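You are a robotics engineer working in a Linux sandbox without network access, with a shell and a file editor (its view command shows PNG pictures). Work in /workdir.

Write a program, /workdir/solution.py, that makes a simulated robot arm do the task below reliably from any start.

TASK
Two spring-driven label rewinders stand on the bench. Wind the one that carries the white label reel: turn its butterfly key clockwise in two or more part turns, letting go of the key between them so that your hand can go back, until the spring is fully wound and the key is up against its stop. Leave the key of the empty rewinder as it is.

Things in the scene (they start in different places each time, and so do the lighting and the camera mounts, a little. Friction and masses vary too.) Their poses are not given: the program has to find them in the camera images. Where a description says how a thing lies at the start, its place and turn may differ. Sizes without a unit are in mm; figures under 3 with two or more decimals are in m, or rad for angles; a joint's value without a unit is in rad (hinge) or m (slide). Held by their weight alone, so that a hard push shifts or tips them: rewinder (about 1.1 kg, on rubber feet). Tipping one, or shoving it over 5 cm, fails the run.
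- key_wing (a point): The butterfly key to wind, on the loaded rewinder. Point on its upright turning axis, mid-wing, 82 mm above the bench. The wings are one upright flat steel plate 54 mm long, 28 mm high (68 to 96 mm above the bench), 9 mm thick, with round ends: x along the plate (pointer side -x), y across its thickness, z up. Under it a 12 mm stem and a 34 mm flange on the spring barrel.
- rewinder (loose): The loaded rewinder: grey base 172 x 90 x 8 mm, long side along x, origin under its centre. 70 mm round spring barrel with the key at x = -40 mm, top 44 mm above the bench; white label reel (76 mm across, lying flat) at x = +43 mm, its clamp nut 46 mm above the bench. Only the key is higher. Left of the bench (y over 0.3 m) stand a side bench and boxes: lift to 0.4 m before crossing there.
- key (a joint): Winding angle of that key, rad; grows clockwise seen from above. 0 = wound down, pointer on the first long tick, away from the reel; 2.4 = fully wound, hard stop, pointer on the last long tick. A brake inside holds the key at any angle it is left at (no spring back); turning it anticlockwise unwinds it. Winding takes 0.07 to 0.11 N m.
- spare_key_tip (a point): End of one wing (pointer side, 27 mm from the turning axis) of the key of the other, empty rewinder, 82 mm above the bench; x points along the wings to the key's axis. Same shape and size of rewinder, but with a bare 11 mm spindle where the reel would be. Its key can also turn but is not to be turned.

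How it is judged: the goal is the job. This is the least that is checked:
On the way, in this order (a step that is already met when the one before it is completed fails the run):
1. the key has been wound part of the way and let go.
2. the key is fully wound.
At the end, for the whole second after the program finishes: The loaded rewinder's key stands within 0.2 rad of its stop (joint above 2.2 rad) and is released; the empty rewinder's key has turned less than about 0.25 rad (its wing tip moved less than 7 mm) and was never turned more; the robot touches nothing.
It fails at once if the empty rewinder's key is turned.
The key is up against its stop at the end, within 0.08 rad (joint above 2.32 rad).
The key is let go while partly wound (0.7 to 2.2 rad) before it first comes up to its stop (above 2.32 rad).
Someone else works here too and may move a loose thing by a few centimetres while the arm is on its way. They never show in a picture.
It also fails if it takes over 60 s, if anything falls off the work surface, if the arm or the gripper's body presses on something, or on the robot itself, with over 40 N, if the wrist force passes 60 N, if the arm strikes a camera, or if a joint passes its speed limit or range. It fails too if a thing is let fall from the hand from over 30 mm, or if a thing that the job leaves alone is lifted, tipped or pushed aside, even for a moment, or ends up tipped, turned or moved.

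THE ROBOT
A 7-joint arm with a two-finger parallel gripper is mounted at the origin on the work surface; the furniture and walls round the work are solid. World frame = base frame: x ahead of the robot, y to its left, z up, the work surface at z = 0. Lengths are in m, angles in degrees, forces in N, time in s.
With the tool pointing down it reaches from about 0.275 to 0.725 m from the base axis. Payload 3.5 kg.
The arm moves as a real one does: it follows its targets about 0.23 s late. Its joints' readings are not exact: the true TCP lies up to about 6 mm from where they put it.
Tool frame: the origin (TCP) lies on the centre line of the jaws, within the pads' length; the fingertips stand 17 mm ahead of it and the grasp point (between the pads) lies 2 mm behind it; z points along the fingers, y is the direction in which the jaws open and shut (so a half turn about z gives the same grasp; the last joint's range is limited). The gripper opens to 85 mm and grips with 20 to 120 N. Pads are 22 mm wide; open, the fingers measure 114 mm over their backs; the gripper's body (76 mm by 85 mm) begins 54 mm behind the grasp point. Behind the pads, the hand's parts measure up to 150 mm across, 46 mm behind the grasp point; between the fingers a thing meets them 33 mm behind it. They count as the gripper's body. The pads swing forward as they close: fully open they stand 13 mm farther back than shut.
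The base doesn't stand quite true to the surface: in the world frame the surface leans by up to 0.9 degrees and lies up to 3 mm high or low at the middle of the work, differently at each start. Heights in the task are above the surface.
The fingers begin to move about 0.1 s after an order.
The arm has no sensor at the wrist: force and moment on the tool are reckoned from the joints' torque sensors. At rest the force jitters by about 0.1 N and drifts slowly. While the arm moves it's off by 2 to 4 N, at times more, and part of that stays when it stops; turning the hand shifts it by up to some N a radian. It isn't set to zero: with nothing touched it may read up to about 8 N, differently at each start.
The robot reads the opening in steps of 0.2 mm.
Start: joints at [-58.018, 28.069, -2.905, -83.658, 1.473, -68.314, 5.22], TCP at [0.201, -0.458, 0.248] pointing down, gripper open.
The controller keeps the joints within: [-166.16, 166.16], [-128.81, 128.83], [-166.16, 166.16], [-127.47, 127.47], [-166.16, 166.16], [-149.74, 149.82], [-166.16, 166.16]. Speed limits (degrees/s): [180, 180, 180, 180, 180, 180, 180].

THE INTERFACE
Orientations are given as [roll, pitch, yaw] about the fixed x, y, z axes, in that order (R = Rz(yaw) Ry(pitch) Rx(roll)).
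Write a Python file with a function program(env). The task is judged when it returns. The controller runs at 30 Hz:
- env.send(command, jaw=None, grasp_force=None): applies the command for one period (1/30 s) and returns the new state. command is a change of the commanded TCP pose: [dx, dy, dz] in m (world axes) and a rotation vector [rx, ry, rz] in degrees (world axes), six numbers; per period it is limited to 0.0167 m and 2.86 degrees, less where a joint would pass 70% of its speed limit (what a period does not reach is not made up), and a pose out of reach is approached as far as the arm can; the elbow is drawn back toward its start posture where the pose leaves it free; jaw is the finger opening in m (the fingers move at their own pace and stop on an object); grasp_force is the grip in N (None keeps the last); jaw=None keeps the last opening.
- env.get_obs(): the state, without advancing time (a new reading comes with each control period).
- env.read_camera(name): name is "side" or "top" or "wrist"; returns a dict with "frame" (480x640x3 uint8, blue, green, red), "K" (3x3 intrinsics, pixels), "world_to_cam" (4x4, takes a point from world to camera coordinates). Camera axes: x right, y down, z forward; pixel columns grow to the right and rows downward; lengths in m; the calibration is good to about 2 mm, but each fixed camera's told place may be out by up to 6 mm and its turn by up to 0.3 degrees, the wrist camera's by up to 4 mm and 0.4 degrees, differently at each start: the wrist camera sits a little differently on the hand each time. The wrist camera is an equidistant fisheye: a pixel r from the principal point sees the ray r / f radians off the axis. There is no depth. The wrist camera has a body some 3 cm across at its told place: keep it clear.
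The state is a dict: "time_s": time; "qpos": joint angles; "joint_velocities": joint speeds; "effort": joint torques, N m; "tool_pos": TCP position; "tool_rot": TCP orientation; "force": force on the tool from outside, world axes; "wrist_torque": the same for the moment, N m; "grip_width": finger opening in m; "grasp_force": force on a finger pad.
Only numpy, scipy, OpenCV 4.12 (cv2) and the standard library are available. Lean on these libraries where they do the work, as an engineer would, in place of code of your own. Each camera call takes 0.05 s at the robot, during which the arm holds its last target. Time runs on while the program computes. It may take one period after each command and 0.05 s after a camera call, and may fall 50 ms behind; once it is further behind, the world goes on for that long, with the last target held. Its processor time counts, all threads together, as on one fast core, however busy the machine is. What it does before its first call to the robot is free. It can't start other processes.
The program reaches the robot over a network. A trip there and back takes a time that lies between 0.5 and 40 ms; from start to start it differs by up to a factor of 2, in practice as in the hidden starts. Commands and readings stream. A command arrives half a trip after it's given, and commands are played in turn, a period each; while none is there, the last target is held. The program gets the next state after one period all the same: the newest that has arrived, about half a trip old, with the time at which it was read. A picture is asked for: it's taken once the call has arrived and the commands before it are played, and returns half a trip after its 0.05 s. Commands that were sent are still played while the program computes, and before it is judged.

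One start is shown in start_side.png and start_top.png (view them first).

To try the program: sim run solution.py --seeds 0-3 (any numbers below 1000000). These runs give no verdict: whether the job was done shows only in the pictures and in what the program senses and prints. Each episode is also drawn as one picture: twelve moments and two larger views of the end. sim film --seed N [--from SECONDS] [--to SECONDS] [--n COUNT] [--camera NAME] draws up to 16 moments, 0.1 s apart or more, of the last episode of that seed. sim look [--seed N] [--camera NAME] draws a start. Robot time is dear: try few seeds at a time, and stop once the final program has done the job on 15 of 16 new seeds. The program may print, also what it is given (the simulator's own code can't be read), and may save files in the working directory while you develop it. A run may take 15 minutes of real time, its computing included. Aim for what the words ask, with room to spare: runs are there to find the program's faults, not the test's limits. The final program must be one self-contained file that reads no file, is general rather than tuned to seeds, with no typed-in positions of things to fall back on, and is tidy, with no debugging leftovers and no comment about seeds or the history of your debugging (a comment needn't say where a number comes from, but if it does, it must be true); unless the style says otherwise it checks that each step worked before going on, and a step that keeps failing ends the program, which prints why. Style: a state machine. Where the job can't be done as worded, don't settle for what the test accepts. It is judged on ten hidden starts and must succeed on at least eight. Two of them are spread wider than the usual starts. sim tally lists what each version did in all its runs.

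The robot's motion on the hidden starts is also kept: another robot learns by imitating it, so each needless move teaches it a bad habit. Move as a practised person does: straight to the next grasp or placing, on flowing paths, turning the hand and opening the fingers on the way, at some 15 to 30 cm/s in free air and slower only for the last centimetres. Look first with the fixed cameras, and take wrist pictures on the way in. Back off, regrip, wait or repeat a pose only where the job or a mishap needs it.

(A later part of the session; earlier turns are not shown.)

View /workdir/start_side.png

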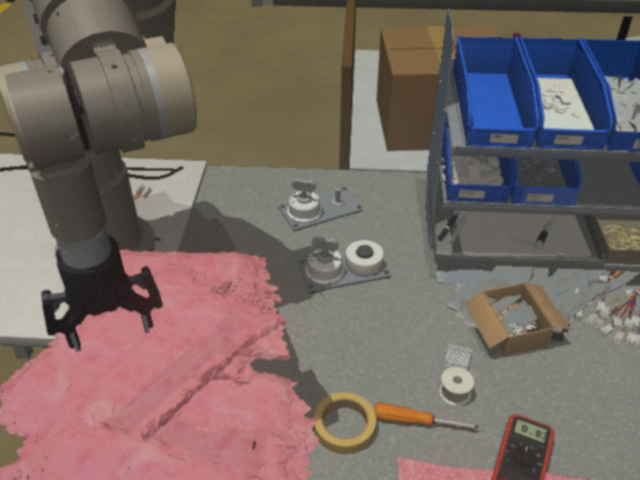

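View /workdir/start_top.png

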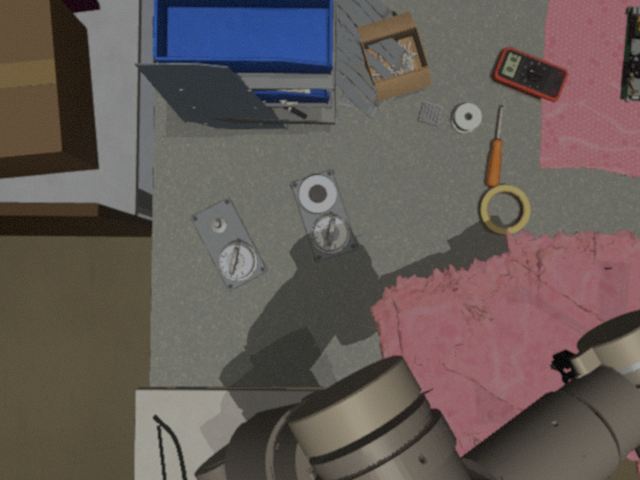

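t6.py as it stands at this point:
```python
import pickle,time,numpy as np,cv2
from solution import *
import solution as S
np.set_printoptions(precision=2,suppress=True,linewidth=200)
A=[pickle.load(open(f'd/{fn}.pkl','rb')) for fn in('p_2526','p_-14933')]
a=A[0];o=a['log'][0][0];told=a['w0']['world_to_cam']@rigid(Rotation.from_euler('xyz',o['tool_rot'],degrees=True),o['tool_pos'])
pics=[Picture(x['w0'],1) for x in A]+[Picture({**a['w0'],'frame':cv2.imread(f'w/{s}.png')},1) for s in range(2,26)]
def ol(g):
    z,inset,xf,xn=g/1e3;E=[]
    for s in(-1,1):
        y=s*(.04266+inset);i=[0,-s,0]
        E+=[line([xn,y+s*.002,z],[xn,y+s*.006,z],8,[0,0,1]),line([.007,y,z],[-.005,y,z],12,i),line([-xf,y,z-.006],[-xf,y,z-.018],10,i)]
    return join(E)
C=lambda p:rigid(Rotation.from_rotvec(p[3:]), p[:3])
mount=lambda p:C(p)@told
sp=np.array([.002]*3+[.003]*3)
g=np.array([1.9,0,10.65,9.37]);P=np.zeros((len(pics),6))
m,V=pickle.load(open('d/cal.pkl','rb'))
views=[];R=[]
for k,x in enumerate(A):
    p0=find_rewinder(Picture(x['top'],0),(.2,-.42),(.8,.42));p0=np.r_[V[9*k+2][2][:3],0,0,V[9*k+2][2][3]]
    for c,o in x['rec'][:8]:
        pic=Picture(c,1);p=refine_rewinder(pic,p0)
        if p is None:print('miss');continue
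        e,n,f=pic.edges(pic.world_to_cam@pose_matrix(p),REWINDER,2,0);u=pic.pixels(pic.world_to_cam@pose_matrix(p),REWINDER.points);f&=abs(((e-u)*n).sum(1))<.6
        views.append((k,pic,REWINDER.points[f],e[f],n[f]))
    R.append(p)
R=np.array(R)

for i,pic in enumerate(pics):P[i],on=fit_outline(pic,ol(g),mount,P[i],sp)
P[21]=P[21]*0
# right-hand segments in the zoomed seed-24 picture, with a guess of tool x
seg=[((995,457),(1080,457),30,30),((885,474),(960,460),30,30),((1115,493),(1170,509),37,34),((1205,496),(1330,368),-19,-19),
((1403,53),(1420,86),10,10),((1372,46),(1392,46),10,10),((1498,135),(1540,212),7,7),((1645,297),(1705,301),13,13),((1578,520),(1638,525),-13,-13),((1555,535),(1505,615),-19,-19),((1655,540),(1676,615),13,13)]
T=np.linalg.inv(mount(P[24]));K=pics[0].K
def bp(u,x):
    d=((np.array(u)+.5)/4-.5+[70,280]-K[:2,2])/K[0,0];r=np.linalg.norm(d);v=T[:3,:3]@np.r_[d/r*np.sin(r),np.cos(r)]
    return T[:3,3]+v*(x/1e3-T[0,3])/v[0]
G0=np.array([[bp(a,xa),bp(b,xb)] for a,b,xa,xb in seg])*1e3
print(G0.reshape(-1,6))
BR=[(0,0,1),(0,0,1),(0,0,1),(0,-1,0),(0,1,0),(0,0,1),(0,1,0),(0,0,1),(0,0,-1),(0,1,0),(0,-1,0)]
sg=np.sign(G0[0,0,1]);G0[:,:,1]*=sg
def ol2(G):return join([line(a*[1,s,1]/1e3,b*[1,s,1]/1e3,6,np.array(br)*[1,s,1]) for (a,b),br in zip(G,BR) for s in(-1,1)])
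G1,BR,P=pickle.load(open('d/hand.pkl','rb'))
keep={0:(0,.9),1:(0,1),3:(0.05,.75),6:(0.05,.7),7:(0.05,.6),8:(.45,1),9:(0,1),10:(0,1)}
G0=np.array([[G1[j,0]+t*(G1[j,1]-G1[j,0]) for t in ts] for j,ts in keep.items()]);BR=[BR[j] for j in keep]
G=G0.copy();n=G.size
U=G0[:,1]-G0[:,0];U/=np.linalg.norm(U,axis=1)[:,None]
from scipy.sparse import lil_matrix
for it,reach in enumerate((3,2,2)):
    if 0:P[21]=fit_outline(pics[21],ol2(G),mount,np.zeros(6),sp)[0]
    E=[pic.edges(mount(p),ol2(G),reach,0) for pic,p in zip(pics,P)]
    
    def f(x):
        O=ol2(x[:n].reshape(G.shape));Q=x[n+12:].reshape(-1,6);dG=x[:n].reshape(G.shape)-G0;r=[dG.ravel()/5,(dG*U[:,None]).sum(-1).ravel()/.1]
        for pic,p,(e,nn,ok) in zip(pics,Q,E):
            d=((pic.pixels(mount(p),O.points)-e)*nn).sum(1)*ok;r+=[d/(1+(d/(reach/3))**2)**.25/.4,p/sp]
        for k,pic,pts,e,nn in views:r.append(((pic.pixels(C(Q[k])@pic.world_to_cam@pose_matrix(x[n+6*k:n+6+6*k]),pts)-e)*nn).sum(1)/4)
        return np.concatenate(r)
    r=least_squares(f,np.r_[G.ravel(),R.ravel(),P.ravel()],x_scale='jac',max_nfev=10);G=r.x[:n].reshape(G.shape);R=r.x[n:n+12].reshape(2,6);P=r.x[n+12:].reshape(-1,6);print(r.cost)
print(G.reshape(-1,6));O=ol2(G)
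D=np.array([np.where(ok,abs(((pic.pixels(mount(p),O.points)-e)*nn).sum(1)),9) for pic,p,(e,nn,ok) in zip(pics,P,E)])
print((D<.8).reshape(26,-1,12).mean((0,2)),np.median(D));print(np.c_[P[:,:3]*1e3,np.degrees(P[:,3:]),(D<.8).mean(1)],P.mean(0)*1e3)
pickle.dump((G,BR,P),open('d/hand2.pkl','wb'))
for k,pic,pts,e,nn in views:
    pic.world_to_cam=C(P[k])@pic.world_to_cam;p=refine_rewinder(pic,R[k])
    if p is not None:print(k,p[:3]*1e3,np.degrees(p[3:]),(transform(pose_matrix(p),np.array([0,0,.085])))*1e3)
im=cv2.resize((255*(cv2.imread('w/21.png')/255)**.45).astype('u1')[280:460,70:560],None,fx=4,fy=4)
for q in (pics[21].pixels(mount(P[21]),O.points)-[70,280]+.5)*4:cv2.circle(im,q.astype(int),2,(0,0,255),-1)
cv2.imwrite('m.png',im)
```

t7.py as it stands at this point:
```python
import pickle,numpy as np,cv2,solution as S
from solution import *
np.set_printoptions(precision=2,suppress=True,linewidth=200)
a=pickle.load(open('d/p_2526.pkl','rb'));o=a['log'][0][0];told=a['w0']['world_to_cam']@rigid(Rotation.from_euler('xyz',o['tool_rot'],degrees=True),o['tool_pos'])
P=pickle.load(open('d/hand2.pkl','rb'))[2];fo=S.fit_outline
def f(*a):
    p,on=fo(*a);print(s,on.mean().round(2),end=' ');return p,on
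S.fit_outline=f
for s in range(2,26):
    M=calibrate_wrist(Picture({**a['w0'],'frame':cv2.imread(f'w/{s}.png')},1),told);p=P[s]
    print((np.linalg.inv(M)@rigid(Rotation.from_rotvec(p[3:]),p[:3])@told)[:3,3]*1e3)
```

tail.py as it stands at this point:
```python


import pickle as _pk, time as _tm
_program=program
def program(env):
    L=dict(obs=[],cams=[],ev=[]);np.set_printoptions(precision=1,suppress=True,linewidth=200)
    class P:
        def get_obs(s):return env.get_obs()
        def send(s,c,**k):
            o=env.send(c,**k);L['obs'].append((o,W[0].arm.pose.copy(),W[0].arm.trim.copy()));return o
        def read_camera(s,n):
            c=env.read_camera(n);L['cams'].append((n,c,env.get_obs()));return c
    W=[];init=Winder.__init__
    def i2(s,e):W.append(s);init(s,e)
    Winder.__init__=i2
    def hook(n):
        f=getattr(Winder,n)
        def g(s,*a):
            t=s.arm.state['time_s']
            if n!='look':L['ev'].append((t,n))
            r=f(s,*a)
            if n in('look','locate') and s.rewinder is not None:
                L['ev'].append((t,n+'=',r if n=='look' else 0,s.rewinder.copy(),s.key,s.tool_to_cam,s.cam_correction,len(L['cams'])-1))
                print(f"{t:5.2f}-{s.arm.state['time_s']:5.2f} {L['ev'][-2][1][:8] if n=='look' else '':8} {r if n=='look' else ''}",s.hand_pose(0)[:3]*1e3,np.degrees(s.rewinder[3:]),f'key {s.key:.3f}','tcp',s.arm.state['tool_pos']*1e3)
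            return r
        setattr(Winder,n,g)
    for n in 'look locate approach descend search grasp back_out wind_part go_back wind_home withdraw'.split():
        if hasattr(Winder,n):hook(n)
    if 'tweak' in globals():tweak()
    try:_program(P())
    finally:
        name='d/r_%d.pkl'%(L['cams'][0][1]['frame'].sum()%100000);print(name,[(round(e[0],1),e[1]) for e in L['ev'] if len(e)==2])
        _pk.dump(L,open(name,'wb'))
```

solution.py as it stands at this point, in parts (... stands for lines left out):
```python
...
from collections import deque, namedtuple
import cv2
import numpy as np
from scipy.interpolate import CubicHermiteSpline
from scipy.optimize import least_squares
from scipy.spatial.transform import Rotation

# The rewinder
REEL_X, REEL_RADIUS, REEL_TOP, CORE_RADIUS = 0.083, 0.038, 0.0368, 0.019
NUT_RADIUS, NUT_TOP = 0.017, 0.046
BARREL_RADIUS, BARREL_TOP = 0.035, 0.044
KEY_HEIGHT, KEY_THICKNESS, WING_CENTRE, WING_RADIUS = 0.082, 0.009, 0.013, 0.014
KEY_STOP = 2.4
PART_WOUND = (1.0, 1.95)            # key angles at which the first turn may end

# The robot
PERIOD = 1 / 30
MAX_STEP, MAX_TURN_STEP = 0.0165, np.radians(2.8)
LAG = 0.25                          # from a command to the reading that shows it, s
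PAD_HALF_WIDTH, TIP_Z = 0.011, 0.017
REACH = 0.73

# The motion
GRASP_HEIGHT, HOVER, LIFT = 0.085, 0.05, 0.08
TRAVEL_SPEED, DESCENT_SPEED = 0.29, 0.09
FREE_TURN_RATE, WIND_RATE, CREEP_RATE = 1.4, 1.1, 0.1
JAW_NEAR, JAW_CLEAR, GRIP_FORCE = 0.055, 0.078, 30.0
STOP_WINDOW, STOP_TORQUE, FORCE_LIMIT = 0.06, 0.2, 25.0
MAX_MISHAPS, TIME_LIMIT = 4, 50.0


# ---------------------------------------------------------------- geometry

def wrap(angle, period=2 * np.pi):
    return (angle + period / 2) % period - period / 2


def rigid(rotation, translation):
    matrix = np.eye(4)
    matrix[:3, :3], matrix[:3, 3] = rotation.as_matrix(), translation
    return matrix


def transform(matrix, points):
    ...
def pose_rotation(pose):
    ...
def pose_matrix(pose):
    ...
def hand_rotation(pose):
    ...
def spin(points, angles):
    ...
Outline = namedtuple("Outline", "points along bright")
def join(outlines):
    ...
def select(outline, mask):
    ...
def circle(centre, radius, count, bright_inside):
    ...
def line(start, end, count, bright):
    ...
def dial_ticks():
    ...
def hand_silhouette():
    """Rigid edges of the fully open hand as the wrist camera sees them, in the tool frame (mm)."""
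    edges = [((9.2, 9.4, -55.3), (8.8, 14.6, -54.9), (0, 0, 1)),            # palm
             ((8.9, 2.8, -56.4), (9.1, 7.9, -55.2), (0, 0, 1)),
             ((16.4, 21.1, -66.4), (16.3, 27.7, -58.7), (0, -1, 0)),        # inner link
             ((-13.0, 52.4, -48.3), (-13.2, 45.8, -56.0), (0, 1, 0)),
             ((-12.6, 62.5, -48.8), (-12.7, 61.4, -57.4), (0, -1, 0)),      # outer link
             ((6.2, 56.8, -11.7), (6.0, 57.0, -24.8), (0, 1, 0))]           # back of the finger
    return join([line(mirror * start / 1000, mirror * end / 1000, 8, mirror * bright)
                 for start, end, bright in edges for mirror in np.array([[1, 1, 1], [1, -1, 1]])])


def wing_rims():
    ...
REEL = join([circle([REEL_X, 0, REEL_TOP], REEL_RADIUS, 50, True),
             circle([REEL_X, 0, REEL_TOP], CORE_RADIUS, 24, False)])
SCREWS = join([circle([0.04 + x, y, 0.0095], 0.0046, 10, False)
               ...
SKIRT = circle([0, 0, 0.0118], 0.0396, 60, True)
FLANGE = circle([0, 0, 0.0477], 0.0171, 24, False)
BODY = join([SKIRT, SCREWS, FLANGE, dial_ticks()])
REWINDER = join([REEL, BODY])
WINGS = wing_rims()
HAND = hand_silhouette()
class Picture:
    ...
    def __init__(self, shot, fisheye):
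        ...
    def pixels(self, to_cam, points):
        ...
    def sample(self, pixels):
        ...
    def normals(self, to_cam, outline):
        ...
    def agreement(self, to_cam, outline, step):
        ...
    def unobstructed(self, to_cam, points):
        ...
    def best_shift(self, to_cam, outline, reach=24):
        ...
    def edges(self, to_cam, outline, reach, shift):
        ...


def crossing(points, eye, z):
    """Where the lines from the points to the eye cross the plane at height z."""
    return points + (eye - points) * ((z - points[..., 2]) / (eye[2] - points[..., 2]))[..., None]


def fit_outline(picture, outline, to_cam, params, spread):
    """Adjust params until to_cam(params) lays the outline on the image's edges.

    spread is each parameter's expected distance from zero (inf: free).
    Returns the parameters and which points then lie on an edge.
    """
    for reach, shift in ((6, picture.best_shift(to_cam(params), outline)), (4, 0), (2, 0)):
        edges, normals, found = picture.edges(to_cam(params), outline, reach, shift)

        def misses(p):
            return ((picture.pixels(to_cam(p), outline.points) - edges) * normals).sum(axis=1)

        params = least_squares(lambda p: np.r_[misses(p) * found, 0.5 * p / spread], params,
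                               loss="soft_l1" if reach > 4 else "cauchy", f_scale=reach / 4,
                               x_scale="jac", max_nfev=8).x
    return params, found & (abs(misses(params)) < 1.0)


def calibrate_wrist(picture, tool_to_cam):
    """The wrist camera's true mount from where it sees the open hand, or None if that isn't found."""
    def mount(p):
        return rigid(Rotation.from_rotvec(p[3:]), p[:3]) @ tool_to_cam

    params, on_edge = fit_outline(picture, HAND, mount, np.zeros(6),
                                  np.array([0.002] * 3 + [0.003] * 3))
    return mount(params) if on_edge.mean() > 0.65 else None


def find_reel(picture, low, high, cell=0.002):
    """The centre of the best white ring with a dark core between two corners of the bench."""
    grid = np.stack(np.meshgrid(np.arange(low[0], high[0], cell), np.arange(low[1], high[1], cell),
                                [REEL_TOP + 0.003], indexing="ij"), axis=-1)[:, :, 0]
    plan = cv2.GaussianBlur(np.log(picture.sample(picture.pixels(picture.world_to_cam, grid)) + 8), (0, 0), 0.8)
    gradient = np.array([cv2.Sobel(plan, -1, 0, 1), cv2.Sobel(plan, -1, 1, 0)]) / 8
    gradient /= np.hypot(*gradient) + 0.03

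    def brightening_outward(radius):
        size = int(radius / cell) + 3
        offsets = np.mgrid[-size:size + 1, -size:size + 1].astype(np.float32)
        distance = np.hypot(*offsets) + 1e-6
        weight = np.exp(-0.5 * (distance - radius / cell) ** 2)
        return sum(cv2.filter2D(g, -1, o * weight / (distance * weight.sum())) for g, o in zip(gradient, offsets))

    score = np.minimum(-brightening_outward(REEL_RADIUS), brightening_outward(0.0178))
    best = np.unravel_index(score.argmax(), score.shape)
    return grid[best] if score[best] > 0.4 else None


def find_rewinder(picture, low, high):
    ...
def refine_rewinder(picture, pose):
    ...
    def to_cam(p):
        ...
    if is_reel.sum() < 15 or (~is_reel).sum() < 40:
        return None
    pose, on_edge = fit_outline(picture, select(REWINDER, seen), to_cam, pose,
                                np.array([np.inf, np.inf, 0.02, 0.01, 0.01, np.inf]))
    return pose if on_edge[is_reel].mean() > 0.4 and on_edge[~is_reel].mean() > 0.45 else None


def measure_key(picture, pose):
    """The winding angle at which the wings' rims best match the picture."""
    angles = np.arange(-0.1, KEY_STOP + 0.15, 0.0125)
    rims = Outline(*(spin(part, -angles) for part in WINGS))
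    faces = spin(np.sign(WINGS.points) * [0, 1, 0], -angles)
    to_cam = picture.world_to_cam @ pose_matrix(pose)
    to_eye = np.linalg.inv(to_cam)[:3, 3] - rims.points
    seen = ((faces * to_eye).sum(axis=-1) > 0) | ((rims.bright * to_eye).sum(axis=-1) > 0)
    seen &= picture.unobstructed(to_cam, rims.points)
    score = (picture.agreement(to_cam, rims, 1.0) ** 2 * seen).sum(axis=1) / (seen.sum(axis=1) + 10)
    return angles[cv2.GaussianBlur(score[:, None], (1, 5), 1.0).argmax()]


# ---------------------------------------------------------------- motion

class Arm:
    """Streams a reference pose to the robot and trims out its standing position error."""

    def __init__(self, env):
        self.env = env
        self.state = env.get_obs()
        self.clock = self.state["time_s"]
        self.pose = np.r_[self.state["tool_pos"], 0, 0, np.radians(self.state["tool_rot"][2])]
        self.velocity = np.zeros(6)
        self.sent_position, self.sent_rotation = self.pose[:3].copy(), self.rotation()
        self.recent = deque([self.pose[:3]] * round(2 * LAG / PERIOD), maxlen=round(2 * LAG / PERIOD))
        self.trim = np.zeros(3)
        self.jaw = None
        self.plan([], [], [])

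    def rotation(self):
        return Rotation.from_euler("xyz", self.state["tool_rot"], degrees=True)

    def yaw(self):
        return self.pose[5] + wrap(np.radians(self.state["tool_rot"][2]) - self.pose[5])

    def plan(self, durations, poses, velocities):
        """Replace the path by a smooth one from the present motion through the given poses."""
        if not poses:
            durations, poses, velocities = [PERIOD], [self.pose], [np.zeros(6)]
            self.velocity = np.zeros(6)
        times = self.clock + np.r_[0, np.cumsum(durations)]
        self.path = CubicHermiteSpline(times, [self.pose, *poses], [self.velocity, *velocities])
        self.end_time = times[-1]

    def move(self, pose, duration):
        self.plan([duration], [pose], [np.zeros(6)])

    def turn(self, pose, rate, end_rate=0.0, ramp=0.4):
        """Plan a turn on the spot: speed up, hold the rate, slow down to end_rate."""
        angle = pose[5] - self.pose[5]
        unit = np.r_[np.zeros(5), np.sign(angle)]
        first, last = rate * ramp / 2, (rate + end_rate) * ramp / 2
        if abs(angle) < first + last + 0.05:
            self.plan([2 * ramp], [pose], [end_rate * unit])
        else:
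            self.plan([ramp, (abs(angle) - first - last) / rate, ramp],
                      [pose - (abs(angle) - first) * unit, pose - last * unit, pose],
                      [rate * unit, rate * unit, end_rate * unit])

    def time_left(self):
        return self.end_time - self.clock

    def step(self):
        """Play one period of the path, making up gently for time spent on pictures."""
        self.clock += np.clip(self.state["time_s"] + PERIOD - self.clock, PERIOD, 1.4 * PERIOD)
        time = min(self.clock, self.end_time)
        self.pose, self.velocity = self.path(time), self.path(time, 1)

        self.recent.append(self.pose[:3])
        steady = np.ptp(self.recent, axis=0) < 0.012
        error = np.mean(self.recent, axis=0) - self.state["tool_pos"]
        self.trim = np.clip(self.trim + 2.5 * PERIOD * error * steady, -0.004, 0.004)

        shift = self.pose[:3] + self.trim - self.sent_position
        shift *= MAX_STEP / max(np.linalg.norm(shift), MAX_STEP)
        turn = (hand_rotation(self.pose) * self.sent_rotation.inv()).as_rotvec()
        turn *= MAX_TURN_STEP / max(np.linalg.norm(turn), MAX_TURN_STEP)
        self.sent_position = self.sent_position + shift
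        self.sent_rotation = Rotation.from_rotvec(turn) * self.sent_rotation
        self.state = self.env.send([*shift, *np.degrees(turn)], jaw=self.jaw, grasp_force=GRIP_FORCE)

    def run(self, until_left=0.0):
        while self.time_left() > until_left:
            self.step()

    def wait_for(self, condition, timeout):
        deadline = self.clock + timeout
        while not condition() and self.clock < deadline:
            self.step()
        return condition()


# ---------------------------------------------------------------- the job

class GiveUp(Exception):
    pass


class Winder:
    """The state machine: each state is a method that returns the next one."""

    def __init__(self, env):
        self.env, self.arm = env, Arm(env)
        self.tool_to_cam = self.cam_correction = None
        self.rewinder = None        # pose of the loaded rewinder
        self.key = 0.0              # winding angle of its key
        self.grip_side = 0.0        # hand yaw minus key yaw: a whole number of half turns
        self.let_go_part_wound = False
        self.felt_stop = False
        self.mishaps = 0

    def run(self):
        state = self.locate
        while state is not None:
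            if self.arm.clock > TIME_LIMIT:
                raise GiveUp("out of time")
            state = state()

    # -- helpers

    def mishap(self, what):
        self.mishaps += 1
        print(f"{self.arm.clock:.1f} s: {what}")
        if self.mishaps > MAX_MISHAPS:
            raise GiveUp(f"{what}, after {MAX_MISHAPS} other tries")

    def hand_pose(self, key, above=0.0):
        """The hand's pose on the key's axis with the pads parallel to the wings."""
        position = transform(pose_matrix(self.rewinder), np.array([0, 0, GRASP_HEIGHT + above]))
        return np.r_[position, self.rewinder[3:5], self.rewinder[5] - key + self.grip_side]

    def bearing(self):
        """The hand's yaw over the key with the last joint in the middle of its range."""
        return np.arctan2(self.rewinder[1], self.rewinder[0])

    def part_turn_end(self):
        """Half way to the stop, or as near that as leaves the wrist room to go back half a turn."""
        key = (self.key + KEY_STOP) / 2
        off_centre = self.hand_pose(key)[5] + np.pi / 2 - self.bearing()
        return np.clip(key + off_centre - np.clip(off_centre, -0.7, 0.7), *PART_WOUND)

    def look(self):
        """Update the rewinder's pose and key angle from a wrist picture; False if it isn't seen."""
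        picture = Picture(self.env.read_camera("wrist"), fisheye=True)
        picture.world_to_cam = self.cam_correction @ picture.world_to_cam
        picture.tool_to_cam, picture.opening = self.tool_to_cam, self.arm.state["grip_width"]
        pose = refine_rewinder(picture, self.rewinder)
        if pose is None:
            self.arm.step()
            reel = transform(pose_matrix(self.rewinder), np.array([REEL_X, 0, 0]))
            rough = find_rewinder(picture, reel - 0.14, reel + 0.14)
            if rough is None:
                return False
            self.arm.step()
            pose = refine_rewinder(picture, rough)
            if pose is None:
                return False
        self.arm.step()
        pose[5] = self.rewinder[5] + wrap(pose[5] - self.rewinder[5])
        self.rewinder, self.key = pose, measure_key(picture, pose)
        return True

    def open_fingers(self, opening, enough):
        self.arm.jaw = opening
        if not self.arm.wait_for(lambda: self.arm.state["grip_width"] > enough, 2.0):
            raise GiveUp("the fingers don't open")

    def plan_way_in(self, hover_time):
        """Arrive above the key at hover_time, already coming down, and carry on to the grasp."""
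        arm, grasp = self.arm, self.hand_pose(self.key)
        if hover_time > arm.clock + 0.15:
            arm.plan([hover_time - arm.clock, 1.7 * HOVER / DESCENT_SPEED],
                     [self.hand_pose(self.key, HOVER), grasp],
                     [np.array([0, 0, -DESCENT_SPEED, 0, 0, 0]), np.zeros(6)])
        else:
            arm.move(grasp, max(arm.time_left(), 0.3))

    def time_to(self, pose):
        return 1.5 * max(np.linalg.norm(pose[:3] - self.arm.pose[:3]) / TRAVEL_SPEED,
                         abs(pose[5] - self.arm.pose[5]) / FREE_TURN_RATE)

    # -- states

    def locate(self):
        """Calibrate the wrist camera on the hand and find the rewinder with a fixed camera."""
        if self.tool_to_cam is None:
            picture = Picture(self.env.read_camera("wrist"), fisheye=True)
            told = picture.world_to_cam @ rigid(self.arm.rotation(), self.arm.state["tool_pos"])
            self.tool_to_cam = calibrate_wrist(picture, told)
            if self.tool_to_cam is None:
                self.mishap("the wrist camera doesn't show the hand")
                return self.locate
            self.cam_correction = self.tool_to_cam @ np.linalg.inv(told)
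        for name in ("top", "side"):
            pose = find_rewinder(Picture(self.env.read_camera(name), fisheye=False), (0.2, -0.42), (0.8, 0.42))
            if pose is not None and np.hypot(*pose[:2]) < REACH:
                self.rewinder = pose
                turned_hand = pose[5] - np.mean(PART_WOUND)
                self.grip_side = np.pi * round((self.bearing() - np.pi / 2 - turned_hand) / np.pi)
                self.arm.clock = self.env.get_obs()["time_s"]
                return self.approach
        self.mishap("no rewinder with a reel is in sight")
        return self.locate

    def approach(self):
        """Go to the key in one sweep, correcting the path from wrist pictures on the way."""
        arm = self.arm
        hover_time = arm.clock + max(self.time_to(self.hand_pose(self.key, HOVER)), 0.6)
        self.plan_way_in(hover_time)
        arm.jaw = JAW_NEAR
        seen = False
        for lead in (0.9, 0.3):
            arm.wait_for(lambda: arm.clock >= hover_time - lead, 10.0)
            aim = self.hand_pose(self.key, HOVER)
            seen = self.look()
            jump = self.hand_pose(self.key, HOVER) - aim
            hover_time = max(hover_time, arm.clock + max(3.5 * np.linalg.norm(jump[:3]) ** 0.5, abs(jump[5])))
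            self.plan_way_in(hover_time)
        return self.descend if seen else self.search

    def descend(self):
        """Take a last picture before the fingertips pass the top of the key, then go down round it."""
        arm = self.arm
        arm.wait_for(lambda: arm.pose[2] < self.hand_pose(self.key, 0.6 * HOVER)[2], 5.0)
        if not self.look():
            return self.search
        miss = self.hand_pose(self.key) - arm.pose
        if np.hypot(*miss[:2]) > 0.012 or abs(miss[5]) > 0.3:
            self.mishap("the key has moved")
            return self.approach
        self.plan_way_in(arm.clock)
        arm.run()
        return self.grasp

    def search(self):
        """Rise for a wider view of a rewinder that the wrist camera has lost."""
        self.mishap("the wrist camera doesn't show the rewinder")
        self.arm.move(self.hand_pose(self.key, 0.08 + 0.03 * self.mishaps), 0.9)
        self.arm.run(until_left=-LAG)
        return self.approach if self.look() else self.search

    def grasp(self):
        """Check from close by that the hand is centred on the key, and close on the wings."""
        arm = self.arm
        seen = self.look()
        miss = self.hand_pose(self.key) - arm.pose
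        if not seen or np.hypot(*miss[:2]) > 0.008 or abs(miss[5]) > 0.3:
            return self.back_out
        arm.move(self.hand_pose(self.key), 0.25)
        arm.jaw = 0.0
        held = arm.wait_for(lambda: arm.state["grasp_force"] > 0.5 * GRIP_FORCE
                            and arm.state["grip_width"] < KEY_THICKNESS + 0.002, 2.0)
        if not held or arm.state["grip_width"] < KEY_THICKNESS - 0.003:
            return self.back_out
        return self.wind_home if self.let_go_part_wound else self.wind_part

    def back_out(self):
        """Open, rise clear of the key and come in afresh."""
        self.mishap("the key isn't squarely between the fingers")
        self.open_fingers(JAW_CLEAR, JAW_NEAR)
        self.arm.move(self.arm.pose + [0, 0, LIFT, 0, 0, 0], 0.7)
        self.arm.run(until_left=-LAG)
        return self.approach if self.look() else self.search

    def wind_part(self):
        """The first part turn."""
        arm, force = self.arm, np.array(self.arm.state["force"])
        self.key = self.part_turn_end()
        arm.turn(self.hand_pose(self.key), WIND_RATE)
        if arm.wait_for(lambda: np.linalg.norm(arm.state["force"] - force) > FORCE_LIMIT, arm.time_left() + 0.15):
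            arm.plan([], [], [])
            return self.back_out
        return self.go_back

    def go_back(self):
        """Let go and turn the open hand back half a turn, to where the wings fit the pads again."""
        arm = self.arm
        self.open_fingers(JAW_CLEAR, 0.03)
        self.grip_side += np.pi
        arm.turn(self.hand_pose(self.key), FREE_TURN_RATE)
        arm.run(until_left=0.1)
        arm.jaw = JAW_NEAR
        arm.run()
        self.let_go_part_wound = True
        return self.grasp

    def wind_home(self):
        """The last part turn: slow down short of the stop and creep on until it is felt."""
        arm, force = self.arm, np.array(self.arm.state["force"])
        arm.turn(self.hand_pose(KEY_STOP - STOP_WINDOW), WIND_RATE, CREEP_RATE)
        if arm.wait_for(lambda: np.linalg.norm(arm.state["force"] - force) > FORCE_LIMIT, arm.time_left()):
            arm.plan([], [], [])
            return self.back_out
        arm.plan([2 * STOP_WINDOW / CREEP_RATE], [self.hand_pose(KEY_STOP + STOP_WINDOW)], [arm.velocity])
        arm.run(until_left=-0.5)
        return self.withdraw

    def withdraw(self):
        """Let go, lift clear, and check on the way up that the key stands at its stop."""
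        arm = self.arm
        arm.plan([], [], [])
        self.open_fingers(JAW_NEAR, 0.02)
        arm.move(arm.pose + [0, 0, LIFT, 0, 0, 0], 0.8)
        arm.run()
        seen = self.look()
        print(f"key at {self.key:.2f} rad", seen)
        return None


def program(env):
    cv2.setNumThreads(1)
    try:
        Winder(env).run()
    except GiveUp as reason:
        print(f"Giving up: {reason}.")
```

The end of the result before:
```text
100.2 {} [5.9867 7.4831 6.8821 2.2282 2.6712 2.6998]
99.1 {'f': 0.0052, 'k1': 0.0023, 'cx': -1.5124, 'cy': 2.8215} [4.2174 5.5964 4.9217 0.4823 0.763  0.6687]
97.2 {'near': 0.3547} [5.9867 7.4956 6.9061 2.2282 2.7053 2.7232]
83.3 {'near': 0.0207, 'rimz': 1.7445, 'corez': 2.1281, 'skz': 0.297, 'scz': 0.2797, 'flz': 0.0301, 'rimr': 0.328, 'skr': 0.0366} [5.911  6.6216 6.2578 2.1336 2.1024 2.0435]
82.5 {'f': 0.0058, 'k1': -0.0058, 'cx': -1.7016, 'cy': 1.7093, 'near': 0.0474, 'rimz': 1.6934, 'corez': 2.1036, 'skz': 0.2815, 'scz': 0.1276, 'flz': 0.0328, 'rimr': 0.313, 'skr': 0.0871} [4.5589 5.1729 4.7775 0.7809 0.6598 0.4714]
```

```bash
cd /workdir; python3 - <<'E'
s=open('solution.py').read()
s=s.replace("0.083, 0.038, 0.0368, 0.019","0.083, 0.0377, 0.0386, 0.019").replace("0.0118]","0.0121]").replace("0.0095]","0.0098]").replace("[REEL_TOP + 0.003]","[REEL_TOP + 0.001]")
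s=s.replace("((6, picture.best_shift(to_cam(params), outline)), (4, 0), (2, 0))","zip(reaches, [picture.best_shift(to_cam(params), outline)] + [0] * len(reaches))").replace("params, spread):","params, spread, reaches=(6, 4, 2)):")
s=s.replace("np.array([0.002] * 3 + [0.003] * 3))","np.array([0.002] * 3 + [0.003] * 3), reaches=(12, 8, 4, 2))")
open('solution.py','w').write(s)
s=open('t6.py').read()
s=s.replace("open('d/hand.pkl','rb')","open('d/hand2.pkl','rb')").replace("open('d/hand2.pkl','wb')","open('d/hand3.pkl','wb')").replace("keep={0:(0,.9),1:(0,1),3:(0.05,.75),6:(0.05,.7),7:(0.05,.6),8:(.45,1),9:(0,1),10:(0,1)}","keep={j:(0,1) for j in(0,1,2,6,7,3)}")
open('t6b.py','w').write(s)
E
python3 t6b.py | tail -n +12; sed -i s/hand2/hand3/ t7.py
```

```text
239.04989180564866
196.555800634652
215.45522845088797
[[ 10.03   9.55 -56.2    9.93  14.8  -56.08]
 [  9.71   2.98 -57.2   10.07   8.07 -56.23]
 [ 17.33  21.41 -66.63  17.26  27.97 -58.9 ]
 [-11.82  52.55 -48.39 -11.76  45.96 -56.12]
 [-11.52  61.93 -48.77 -11.45  60.78 -57.32]
 [  7.05  56.13 -11.75   6.97  56.27 -24.81]]
[0.94 0.92 0.88 0.95 0.91 0.91] 0.09632786830925406
[[ 2.11  1.85  0.09 -0.05 -0.31 -0.25  0.9 ]
 [-2.44  1.09  0.45 -0.07 -0.03 -0.13  0.9 ]
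 [ 0.62  2.37  1.94  0.03  0.09  0.17  0.94]
 [ 0.64 -0.51 -0.96 -0.15 -0.11 -0.05  0.94]
 [ 0.07 -2.18  3.43 -0.07  0.07 -0.18  0.93]
 [ 1.36 -3.4   1.48  0.06 -0.04  0.14  0.96]
 [ 1.55  0.33 -2.09 -0.07 -0.04 -0.1   0.92]
 [-1.42 -0.47 -0.16 -0.19  0.17 -0.21  0.92]
 [-1.3   0.64  0.09 -0.04  0.1   0.22  0.93]
 [ 1.54  0.37 -0.51  0.19  0.11 -0.03  0.89]
 [-1.99  1.27  3.09 -0.02 -0.14 -0.13  0.89]
 [ 0.78  2.18  2.76 -0.02  0.21  0.06  0.89]
 [ 0.4  -1.07 -2.12 -0.03 -0.15  0.05  0.88]
 [ 1.78  0.61 -1.16  0.16  0.22  0.12  0.92]
 [ 1.42  1.56  0.41  0.03 -0.08 -0.02  0.94]
 [-2.92 -0.96 -1.81 -0.25 -0.18 -0.01  0.96]
 [-0.52  1.99 -0.82 -0.06  0.02  0.05  0.83]
 [-0.45 -1.89 -2.46  0.03  0.03  0.2   0.93]
 [ 0.93  2.56 -1.4   0.    0.01  0.19  0.96]
 [-1.34  1.05  0.79  0.18 -0.14  0.23  0.92]
 [ 0.52 -0.48 -0.87 -0.1  -0.06 -0.11  0.88]
 [-0.2  -1.23 -0.68  0.04  0.2  -0.02  0.9 ]
 [ 0.34  1.05  2.14  0.15  0.13 -0.15  0.93]
 [ 0.5   0.96 -2.21 -0.13  0.06  0.11  0.93]
 [-2.52 -3.4   1.06  0.1  -0.16 -0.19  0.92]
 [-1.85  1.76  0.67  0.15 -0.2  -0.2   0.94]] [-0.09  0.23  0.04 -0.09 -0.14 -0.15]
0 [523.39  15.04   4.92] [  0.43  -0.2  -26.83] [523.09  14.4   89.92]
0 [523.27  14.82   5.32] [  0.52  -0.15 -26.82] [523.04  14.05  90.31]
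0 [523.14  14.68   5.26] [  0.55  -0.23 -26.82] [522.79  13.86  90.25]
0 [523.23  14.55   5.43] [  0.36  -0.24 -26.71] [522.87  14.01  90.42]
0 [523.14  14.55   5.91] [  0.52  -0.18 -26.61] [522.87  13.78  90.9 ]
0 [523.05  14.7    5.38] [  0.58  -0.16 -26.81] [522.81  13.83  90.37]
0 [523.13  14.85   5.78] [  0.38  -0.19 -27.02] [522.85  14.29  90.78]
0 [523.27  14.59   5.36] [  0.64  -0.23 -26.75] [522.92  13.64  90.36]
1 [ 473.47 -162.44    1.51] [-0.17  0.7  41.28] [ 474.51 -162.19   86.5 ]
1 [ 473.21 -162.59    2.15] [-0.21  0.71 41.27] [ 474.27 -162.28   87.14]
1 [ 473.15 -162.68    2.04] [-0.21  0.51 41.25] [ 473.92 -162.37   87.03]
1 [ 473.1  -162.57    2.21] [-0.04  0.78 41.35] [ 474.27 -162.5    87.2 ]
1 [ 473.36 -162.46    2.14] [ 0.12  0.41 41.37] [ 473.97 -162.64   87.14]
1 [ 473.11 -162.66    2.19] [-0.3   0.55 41.23] [ 473.92 -162.22   87.18]
1 [ 473.38 -162.48    2.05] [-0.17  0.14 41.08] [ 473.59 -162.22   87.05]
1 [ 473.23 -162.83    2.07] [-0.28  0.46 41.26] [ 473.92 -162.41   87.06]
```

```bash
cd /workdir; python3 - <<'E'
s=open('solution.py').read()
a=s.index("    edges = [((9.2");b=s.index("    return join([line(mirror")
s=s[:a]+'''    edges = [((10.0, 9.6, -56.2), (9.9, 14.8, -56.1), (0, 0, 1)),           # palm
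             ((9.7, 3.0, -57.2), (10.1, 8.1, -56.2), (0, 0, 1)),
             ((17.3, 21.4, -66.6), (17.3, 28.0, -58.9), (0, -1, 0)),        # inner link
             ((-11.8, 52.6, -48.4), (-11.8, 46.0, -56.1), (0, 1, 0)),
             ((-11.5, 61.9, -48.8), (-11.5, 60.8, -57.3), (0, -1, 0)),      # outer link
             ((7.0, 56.1, -11.8), (7.0, 56.3, -24.8), (0, 1, 0))]           # back of the finger
'''+s[b:]
a=s.index("# The robot\n");b=s.index("# ---------------------------------------------------------------- geometry")
s=s[:a]+'''# The robot
PERIOD = 1 / 30
MAX_STEP, MAX_TURN_STEP = 0.0165, np.radians(2.8)
DELAY_PERIODS, RESPONSE_TIME = 4, 0.14      # the arm follows a command as a delay and a first-order lag
SETTLE_TIME = 0.3
PAD_HALF_WIDTH, TIP_Z = 0.011, 0.017
REACH = 0.73
BENCH = ((0.2, -0.42), (0.8, 0.42))         # corners of the area that the fixed cameras search

# The motion
GRASP_HEIGHT, HOVER, LIFT = 0.085, 0.05, 0.08
TRAVEL_SPEED, DESCENT_SPEED = 0.29, 0.09
FREE_TURN_RATE, WIND_RATE, CREEP_RATE = 1.4, 1.1, 0.13
JAW_NEAR, JAW_CLEAR = 0.055, 0.078
GRIP_FORCE = 30.0
PRESS_FORCE = 6.0                   # downward while winding, to keep the rubber feet planted, N
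CREEP_FROM, CREEP_TO = KEY_STOP - 0.04, KEY_STOP + 0.08     # the pads give a little under torque
STOP_TORQUE = 0.13                  # rise over the winding torque that marks the stop, N m
FORCE_LIMIT = 25.0
MAX_MISHAPS, TIME_LIMIT = 4, 48.0


'''+s[b:]
a=s.index("class Arm:");b=s.index("def program(env)")
s=s[:a]+'''class Arm:
    """Streams a reference path to the robot.

    In free air a trim takes out the arm's standing position error. While the hand holds the key
    the trim is frozen, except in height, where it keeps a light downward force.
    """

    def __init__(self, env):
        self.env = env
        self.state = env.get_obs()
        self.history = deque([self.state], maxlen=30)
        self.clock = self.state["time_s"]
        self.pose = np.r_[self.state["tool_pos"], 0, 0, np.radians(self.state["tool_rot"][2])]
        self.sent_position, self.sent_rotation = self.pose[:3], self.rotation()
        self.under_way = deque([self.pose[:3]], maxlen=DELAY_PERIODS + 2)
        self.expected = self.pose[:3]
        self.trim, self.press = np.zeros(3), 0.0
        self.free_force = None      # force reading before the grasp; None while nothing is held
        self.jaw = None
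        self.halt()

    def rotation(self):
        return Rotation.from_euler("xyz", self.state["tool_rot"], degrees=True)

    def yaw(self):
        return self.pose[5] + wrap(np.radians(self.state["tool_rot"][2]) - self.pose[5])

    def average(self, reading, periods):
        return np.mean([state[reading] for state in list(self.history)[-periods:]], axis=0)

    def overloaded(self):
        return np.linalg.norm(self.average("force", 3) - self.free_force) > FORCE_LIMIT

    def plan(self, durations, poses, velocities):
        """Replace the path by a smooth one from the present motion through the given poses."""
        times = self.clock + np.r_[0, np.cumsum(durations)]
        self.path = CubicHermiteSpline(times, [self.pose, *poses], [self.velocity, *velocities])
        self.end_time = times[-1]

    def move(self, pose, duration):
        self.plan([duration], [pose], [np.zeros(6)])

    def halt(self):
        self.velocity = np.zeros(6)
        self.move(self.pose, PERIOD)

    def turn(self, pose, rate, end_rate=0.0, ramp=0.4):
        """Plan a turn on the spot: speed up, hold the rate, slow down to end_rate."""
        angle = pose[5] - self.pose[5]
        unit = np.r_[np.zeros(5), np.sign(angle)]
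        first, last = rate * ramp / 2, (rate + end_rate) * ramp / 2
        if abs(angle) < first + last + 0.05:
            self.plan([2 * ramp], [pose], [end_rate * unit])
        else:
            self.plan([ramp, (abs(angle) - first - last) / rate, ramp],
                      [pose - (abs(angle) - first) * unit, pose - last * unit, pose],
                      [rate * unit, rate * unit, end_rate * unit])

    def time_left(self):
        return self.end_time - self.clock

    def update_trim(self):
        self.under_way.append(self.pose[:3])
        speed = (self.under_way[0] - self.expected) / RESPONSE_TIME
        self.expected = self.expected + speed * PERIOD
        if self.free_force is None:
            error = (self.expected - self.state["tool_pos"]) * (abs(speed) < 0.02)
            self.trim = np.clip(self.trim + 2.5 * PERIOD * error, -0.004, 0.004)
            self.press *= 0.8
        else:
            shortfall = PRESS_FORCE - (self.state["force"][2] - self.free_force[2])
            self.press = np.clip(self.press + 0.00025 * PERIOD * shortfall, -0.003, 0.003)

    def step(self):
        """Play one period of the path, making up gently for time spent on pictures."""
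        self.clock += np.clip(self.state["time_s"] + PERIOD - self.clock, PERIOD, 1.3 * PERIOD)
        time = min(self.clock, self.end_time)
        self.pose, self.velocity = self.path(time), self.path(time, 1)
        self.update_trim()
        shift = self.pose[:3] + self.trim - [0, 0, self.press] - self.sent_position
        shift *= MAX_STEP / max(np.linalg.norm(shift), MAX_STEP)
        turn = (hand_rotation(self.pose) * self.sent_rotation.inv()).as_rotvec()
        turn *= MAX_TURN_STEP / max(np.linalg.norm(turn), MAX_TURN_STEP)
        self.sent_position = self.sent_position + shift
        self.sent_rotation = Rotation.from_rotvec(turn) * self.sent_rotation
        self.state = self.env.send([*shift, *np.degrees(turn)], jaw=self.jaw, grasp_force=GRIP_FORCE)
        self.history.append(self.state)

    def run(self, extra_time=0.0):
        """Play the path until extra_time after its end."""
        while self.time_left() + extra_time > 0:
            self.step()

    def wait_for(self, condition, timeout):
        """Play the path until the condition holds; False if it doesn't in time."""
        deadline = self.clock + timeout
        while not condition() and self.clock < deadline:
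            self.step()
        return condition()


# ---------------------------------------------------------------- the job

class GiveUp(Exception):
    pass


class Winder:
    """The state machine: each state is a method that returns the next one.

    calibrate, locate, approach, descend, grasp, wind_part, go_back, grasp, wind_home, withdraw;
    search and back_out lead back to approach after a mishap.
    """

    def __init__(self, env):
        self.env, self.arm = env, Arm(env)
        self.tool_to_cam = self.cam_correction = None
        self.rewinder = None        # pose of the loaded rewinder
        self.key = 0.0              # winding angle of its key
        self.grip_side = 0.0        # hand yaw minus key yaw: a whole number of half turns
        self.has_wound = False
        self.felt_stop = False
        self.mishaps = 0

    def run(self):
        state = self.calibrate
        while state is not None:
            if self.arm.state["time_s"] > TIME_LIMIT:
                raise GiveUp("out of time")
            state = state()

    # -- helpers

    def mishap(self, what):
        self.mishaps += 1
        if self.mishaps > MAX_MISHAPS:
            raise GiveUp(f"{what}, after {MAX_MISHAPS} earlier mishaps")
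        print(f"{self.arm.state['time_s']:.1f} s: {what}; trying again")

    def hand_pose(self, key, above=0.0):
        """The hand's pose on the key's axis with the pads parallel to the wings."""
        position = transform(pose_matrix(self.rewinder), np.array([0, 0, GRASP_HEIGHT + above]))
        return np.r_[position, self.rewinder[3:5], self.rewinder[5] - key + self.grip_side]

    def wrist_angle(self, key):
        """About how far the last joint is from mid-range with the hand on the key."""
        return self.hand_pose(key)[5] - np.arctan2(self.rewinder[1], self.rewinder[0])

    def last_turn_is_next(self):
        return self.has_wound and self.key > PART_WOUND[0] - 0.15

    def choose_grip_side(self):
        """Of the two ways round to hold the wings, take the one that suits the wrist's range."""
        if self.last_turn_is_next():
            off_centre = self.wrist_angle((self.key + KEY_STOP) / 2)
        else:
            off_centre = self.wrist_angle(np.mean(PART_WOUND)) + np.pi / 2
        self.grip_side -= np.pi * round(off_centre / np.pi)

    def part_turn_end(self):
        """Half way to the stop, or as near that as leaves the wrist room to go back half a turn."""
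        key = (self.key + KEY_STOP) / 2
        off_centre = self.wrist_angle(key) + np.pi / 2
        return np.clip(key + off_centre - np.clip(off_centre, -0.8, 0.8), *PART_WOUND)

    def look(self):
        """Update the rewinder's pose and key angle from a wrist picture; False if it isn't seen.

        The arm is stepped between the stages so that it keeps moving.
        """
        shot = self.env.read_camera("wrist")
        self.arm.step()
        picture = Picture(shot, fisheye=True)
        picture.world_to_cam = self.cam_correction @ picture.world_to_cam
        picture.tool_to_cam, picture.opening = self.tool_to_cam, self.arm.state["grip_width"]
        pose = refine_rewinder(picture, self.rewinder)
        if pose is None:
            self.arm.step()
            reel = transform(pose_matrix(self.rewinder), np.array([REEL_X, 0, 0]))
            rough = find_rewinder(picture, reel - 0.14, reel + 0.14)
            pose = None if rough is None else refine_rewinder(picture, rough)
            if pose is None:
                return False
        pose[5] = self.rewinder[5] + wrap(pose[5] - self.rewinder[5])
        self.rewinder, self.key = pose, measure_key(picture, pose)
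        return True

    def lined_up(self, tolerance):
        miss = self.hand_pose(self.key) - self.arm.pose
        return np.hypot(*miss[:2]) < tolerance and abs(miss[5]) < 0.3

    def let_go(self, opening, enough):
        arm = self.arm
        arm.halt()
        arm.jaw, arm.free_force = opening, None
        if not arm.wait_for(lambda: arm.state["grip_width"] > enough, 2.0):
            raise GiveUp("the fingers don't open")

    def plan_way_in(self, hover_time):
        """Arrive above the key at hover_time, already coming down, and carry on to the grasp."""
        self.arm.plan([hover_time - self.arm.clock, 1.7 * HOVER / DESCENT_SPEED],
                      [self.hand_pose(self.key, HOVER), self.hand_pose(self.key)],
                      [np.array([0, 0, -DESCENT_SPEED, 0, 0, 0]), np.zeros(6)])

    # -- states

    def calibrate(self):
        """Measure how the wrist camera really sits on the hand."""
        picture = Picture(self.env.read_camera("wrist"), fisheye=True)
        told = picture.world_to_cam @ rigid(self.arm.rotation(), self.arm.state["tool_pos"])
        self.tool_to_cam = calibrate_wrist(picture, told)
        if self.tool_to_cam is None:
            self.mishap("the wrist camera doesn't show the open hand")
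            return self.calibrate
        self.cam_correction = self.tool_to_cam @ np.linalg.inv(told)
        return self.locate

    def locate(self):
        """Find the rewinder that carries the reel with a fixed camera."""
        for name in ("top", "side"):
            picture = Picture(self.env.read_camera(name), fisheye=False)
            pose = find_rewinder(picture, *BENCH)
            if pose is not None and np.hypot(*pose[:2]) < REACH:
                self.rewinder, self.key = pose, measure_key(picture, pose, PART_WOUND[0])
                self.arm.step()
                self.arm.clock = self.arm.state["time_s"]
                return self.approach
        self.mishap("no rewinder with a reel is in sight")
        return self.locate

    def approach(self):
        """Go to the key in one sweep, correcting the path from a wrist picture on the way."""
        arm = self.arm
        self.choose_grip_side()
        aim = self.hand_pose(self.key, HOVER)
        way = aim - arm.pose
        hover_time = arm.clock + 1.5 * max(np.linalg.norm(way[:3]) / TRAVEL_SPEED, abs(way[5]) / FREE_TURN_RATE, 0.5)
        self.plan_way_in(hover_time)
        arm.jaw = JAW_NEAR
        arm.wait_for(lambda: arm.clock > hover_time - 0.45, TIME_LIMIT)
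        if self.look():
            change = self.hand_pose(self.key, HOVER) - aim
            time_needed = max(3.5 * np.linalg.norm(change[:3]) ** 0.5, 1.2 * abs(change[5]), 0.2)
            self.plan_way_in(max(hover_time, arm.clock + time_needed))
        return self.descend

    def descend(self):
        """Look again before the fingertips reach the top of the key, then go down round it."""
        arm = self.arm
        arm.wait_for(lambda: arm.pose[2] < self.hand_pose(self.key, 0.7 * HOVER)[2], arm.time_left())
        if not self.look():
            return self.search
        if not self.lined_up(0.012):
            self.mishap("the key has moved")
            arm.halt()
            return self.approach
        arm.move(self.hand_pose(self.key), max(arm.time_left(), 0.4))
        arm.run()
        return self.grasp

    def grasp(self):
        """Centre the hand on the key from a close picture and close on the wings."""
        arm = self.arm
        if not (self.look() and self.lined_up(0.008)):
            self.mishap("the key isn't seen between the fingers")
            return self.back_out
        arm.move(self.hand_pose(self.key), 0.15)
        arm.jaw = 0.0
        arm.wait_for(lambda: arm.state["grip_width"] < 2.5 * KEY_THICKNESS, 1.5)
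        free_force = arm.average("force", 8)
        held = arm.wait_for(lambda: arm.state["grasp_force"] > 0.5 * GRIP_FORCE
                            and abs(arm.state["grip_width"] - KEY_THICKNESS) < 0.003, 1.0)
        if not held:
            self.mishap("the fingers didn't close on the wings")
            return self.back_out
        arm.free_force = free_force
        return self.wind_home if self.last_turn_is_next() else self.wind_part

    def wind_part(self):
        """The first part turn."""
        arm = self.arm
        self.has_wound, self.key = True, max(self.part_turn_end(), self.key)
        arm.turn(self.hand_pose(self.key), WIND_RATE)
        if arm.wait_for(arm.overloaded, arm.time_left() + 0.2):
            self.mishap("the key jams")
            return self.back_out
        return self.go_back

    def go_back(self):
        """Let go and turn the open hand back half a turn, to where the wings fit the pads again."""
        arm = self.arm
        self.let_go(JAW_CLEAR, KEY_THICKNESS + 0.004)
        self.grip_side += np.pi
        arm.turn(self.hand_pose(self.key), FREE_TURN_RATE)
        arm.run(extra_time=-0.1)
        arm.jaw = JAW_NEAR
        arm.run()
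        return self.grasp

    def wind_home(self):
        """The last part turn: slow down short of the stop and creep on until the torque rises."""
        arm = self.arm
        if self.key < CREEP_FROM - 0.05:
            arm.turn(self.hand_pose(CREEP_FROM), WIND_RATE, CREEP_RATE)
            arm.wait_for(arm.overloaded, arm.time_left())
        end = self.hand_pose(CREEP_TO)
        arm.plan([max((arm.pose[5] - end[5]) / CREEP_RATE, 0.3)], [end], [np.r_[np.zeros(5), -CREEP_RATE]])
        arm.wait_for(lambda: arm.overloaded() or arm.yaw() < self.hand_pose(KEY_STOP)[5], arm.time_left())
        winding_torque = arm.average("wrist_torque", 12)[2]
        self.felt_stop = arm.wait_for(
            lambda: arm.overloaded() or arm.average("wrist_torque", 4)[2] > winding_torque + STOP_TORQUE,
            arm.time_left() + 0.2)
        if arm.overloaded():
            self.felt_stop = False
            self.mishap("the key jams")
            return self.back_out
        arm.pose[5] = arm.yaw()
        return self.withdraw

    def withdraw(self):
        """Let go, lift clear, and check from above that the key stands at its stop."""
        arm = self.arm
        self.let_go(JAW_NEAR, KEY_THICKNESS + 0.004)
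        arm.move(arm.pose + [0, 0, LIFT, 0, 0, 0], 0.7)
        arm.run(extra_time=0.1)
        if not self.look():
            return self.search
        if self.key < KEY_STOP - (0.07 if self.felt_stop else 0.045):
            self.mishap("the key is short of its stop")
            return self.approach
        print(f"Wound: the key is seen at {self.key:.2f} rad; its stop was {'' if self.felt_stop else 'not '}felt.")
        return None

    def back_out(self):
        """Open, rise clear of the key and come in afresh."""
        self.let_go(JAW_CLEAR, JAW_NEAR)
        self.arm.move(self.arm.pose + [0, 0, LIFT, 0, 0, 0], 0.7)
        self.arm.run(extra_time=SETTLE_TIME)
        return self.approach if self.look() else self.search

    def search(self):
        """Rise for a wider view of a rewinder that the wrist camera has lost."""
        self.mishap("the wrist camera doesn't show the rewinder")
        self.arm.halt()
        self.arm.move(self.hand_pose(self.key, LIFT + 0.03 * self.mishaps), 0.9)
        self.arm.run(extra_time=SETTLE_TIME)
        return self.approach if self.look() else self.search


'''+s[b:]
s=s.replace("def measure_key(picture, pose):","def measure_key(picture, pose, highest=KEY_STOP + 0.15):").replace("np.arange(-0.1, KEY_STOP + 0.15, 0.0125)","np.arange(-0.1, highest, 0.0125)")
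open('solution.py','w').write(s)
E
python3 t7.py
sed -i "s/L\['cams'\]\[0\]\[1\]/L['cams'][1][1]/; s/W\[0\].arm.trim.copy()/W[0].arm.trim-[0,0,W[0].arm.press]/" tail.py
cat solution.py tail.py > dbg.py; sim run dbg.py --seeds 0-2
```

```text
seed 0: ran (14.51 s)
  peaks (forces smoothed over 0.04 s; joint_speed as a share of its limit): {'wrist_N': 10.31, 'joint_speed': 0.4}
  printed:
     0.00- 0.18           [523.4  16.4  85. ] [  0.   0. -26.] key 0.462 tcp [ 201.8 -457.6  248. ]
     2.78- 2.89 approach True [523.2  13.4  91. ] [  0.7  -0.3 -26.6] key 0.487 tcp [491.9 -28.3 178.6]
     3.39- 3.51 descend  True [522.9  14.   90.4] [  0.5  -0.3 -26.7] key 0.462 tcp [522.8  11.9 135.4]
     4.17- 4.29 grasp    True [522.6  13.9  90.3] [  0.5  -0.4 -26.8] key 0.462 tcp [522.1  13.7  91.2]
     9.09- 9.20 grasp    True [523.   14.8  91. ] [  0.1   0.  -27.2] key 1.400 tcp [522.6  13.8  90.4]
    13.07-13.18 withdraw True [523.   14.5  90.4] [  0.7  -0.3 -27.2] key 2.412 tcp [524.2  14.5 168.3]
    Wound: the key is seen at 2.41 rad; its stop was not felt.
    d/r_50057.pkl [(0.0, 'locate'), (0.2, 'approach'), (2.9, 'descend'), (4.2, 'grasp'), (4.8, 'wind_part'), (6.3, 'go_back'), (9.1, 'grasp'), (9.7, 'wind_home'), (12.1, 'withdraw')]
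seed 1: ran (14.11 s)
  peaks (forces smoothed over 0.04 s; joint_speed as a share of its limit): {'wrist_N': 11.7, 'joint_speed': 0.4}
  printed:
     0.00- 0.19           [ 468.3 -153.7   85. ] [ 0.  0. 44.] key -0.000 tcp [ 201.6 -457.6  248.1]
     1.93- 2.06 approach True [ 473.8 -163.    87. ] [-0.1  0.2 41.2] key -0.013 tcp [ 422.5 -207.4  183.9]
     2.56- 2.68 descend  True [ 474.  -162.3   87.2] [-0.1  0.8 41.2] key -0.000 tcp [ 471.1 -163.5  131.2]
     3.32- 3.44 grasp    True [ 473.9 -162.2   87.2] [-0.3  0.7 41.2] key -0.000 tcp [ 473.4 -162.2   88.6]
     9.04- 9.18 grasp    True [ 473.4 -162.2   87. ] [-0.2  0.3 41.1] key 1.812 tcp [ 473.8 -162.3   87.3]
    12.64-12.77 withdraw True [ 474.  -162.6   86.9] [-0.2  0.3 41.2] key 2.437 tcp [ 474.5 -163.   163.1]
    Wound: the key is seen at 2.44 rad; its stop was felt.
    d/r_90029.pkl [(0.0, 'locate'), (0.2, 'approach'), (2.1, 'descend'), (3.3, 'grasp'), (3.9, 'wind_part'), (6.2, 'go_back'), (9.0, 'grasp'), (9.6, 'wind_home'), (11.6, 'withdraw')]
seed 2: ran (15.41 s)
  peaks (forces smoothed over 0.04 s; joint_speed as a share of its limit): {'wrist_N': 10.27, 'joint_speed': 0.41}; upsets: ['rewinder was moved 19 mm at 3.3 s']
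  printed:
     0.00- 0.18           [521.4 156.4  85. ] [  0.   0. -26.] key 0.337 tcp [ 201.4 -456.9  244.2]
     3.38- 3.50 approach True [536.3 143.2  88.7] [  1.1  -0.6 -26.4] key 0.325 tcp [499.5 114.6 177.9]
     4.10- 4.22 descend  True [535.9 142.8  88.7] [  0.7  -0.4 -26.4] key 0.350 tcp [535.5 142.  134.3]
     4.89- 5.01 grasp    True [535.7 142.5  88.6] [  0.9  -0.4 -26.4] key 0.312 tcp [533.7 142.5  89.9]
     9.91-10.03 grasp    True [535.8 143.4  89.4] [ -0.1  -0.1 -26.6] key 1.337 tcp [536.1 142.6  89.4]
    13.96-14.07 withdraw True [534.5 144.1  89.4] [  0.5  -0.2 -27. ] key 2.400 tcp [537.7 143.4 165.9]
    Wound: the key is seen at 2.40 rad; its stop was felt.
    d/r_63509.pkl [(0.0, 'locate'), (0.2, 'approach'), (3.5, 'descend'), (4.9, 'grasp'), (5.5, 'wind_part'), (7.0, 'go_back'), (9.9, 'grasp'), (10.5, 'wind_home'), (13.0, 'withdraw')]
seed 0 drawn, picture: /workdir/pics/film_10_0.png
seed 1 drawn, picture: /workdir/pics/film_10_1.png
seed 2 drawn, picture: /workdir/pics/film_10_2.png
3 run
Traceback (most recent call last):
  File "/workdir/t7.py", line 10, in <module>
    M=calibrate_wrist(Picture({**a['w0'],'frame':cv2.imread(f'w/{s}.png')},1),told);p=P[s]
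  File "/workdir/solution.py", line 260, in calibrate_wrist
    params, on_edge = fit_outline(picture, HAND, mount, np.zeros(6),
                      ~~~~~~~~~~~^^^^^^^^^^^^^^^^^^^^^^^^^^^^^^^^^^^
TypeError: f() got an unexpected keyword argument 'reaches'
```

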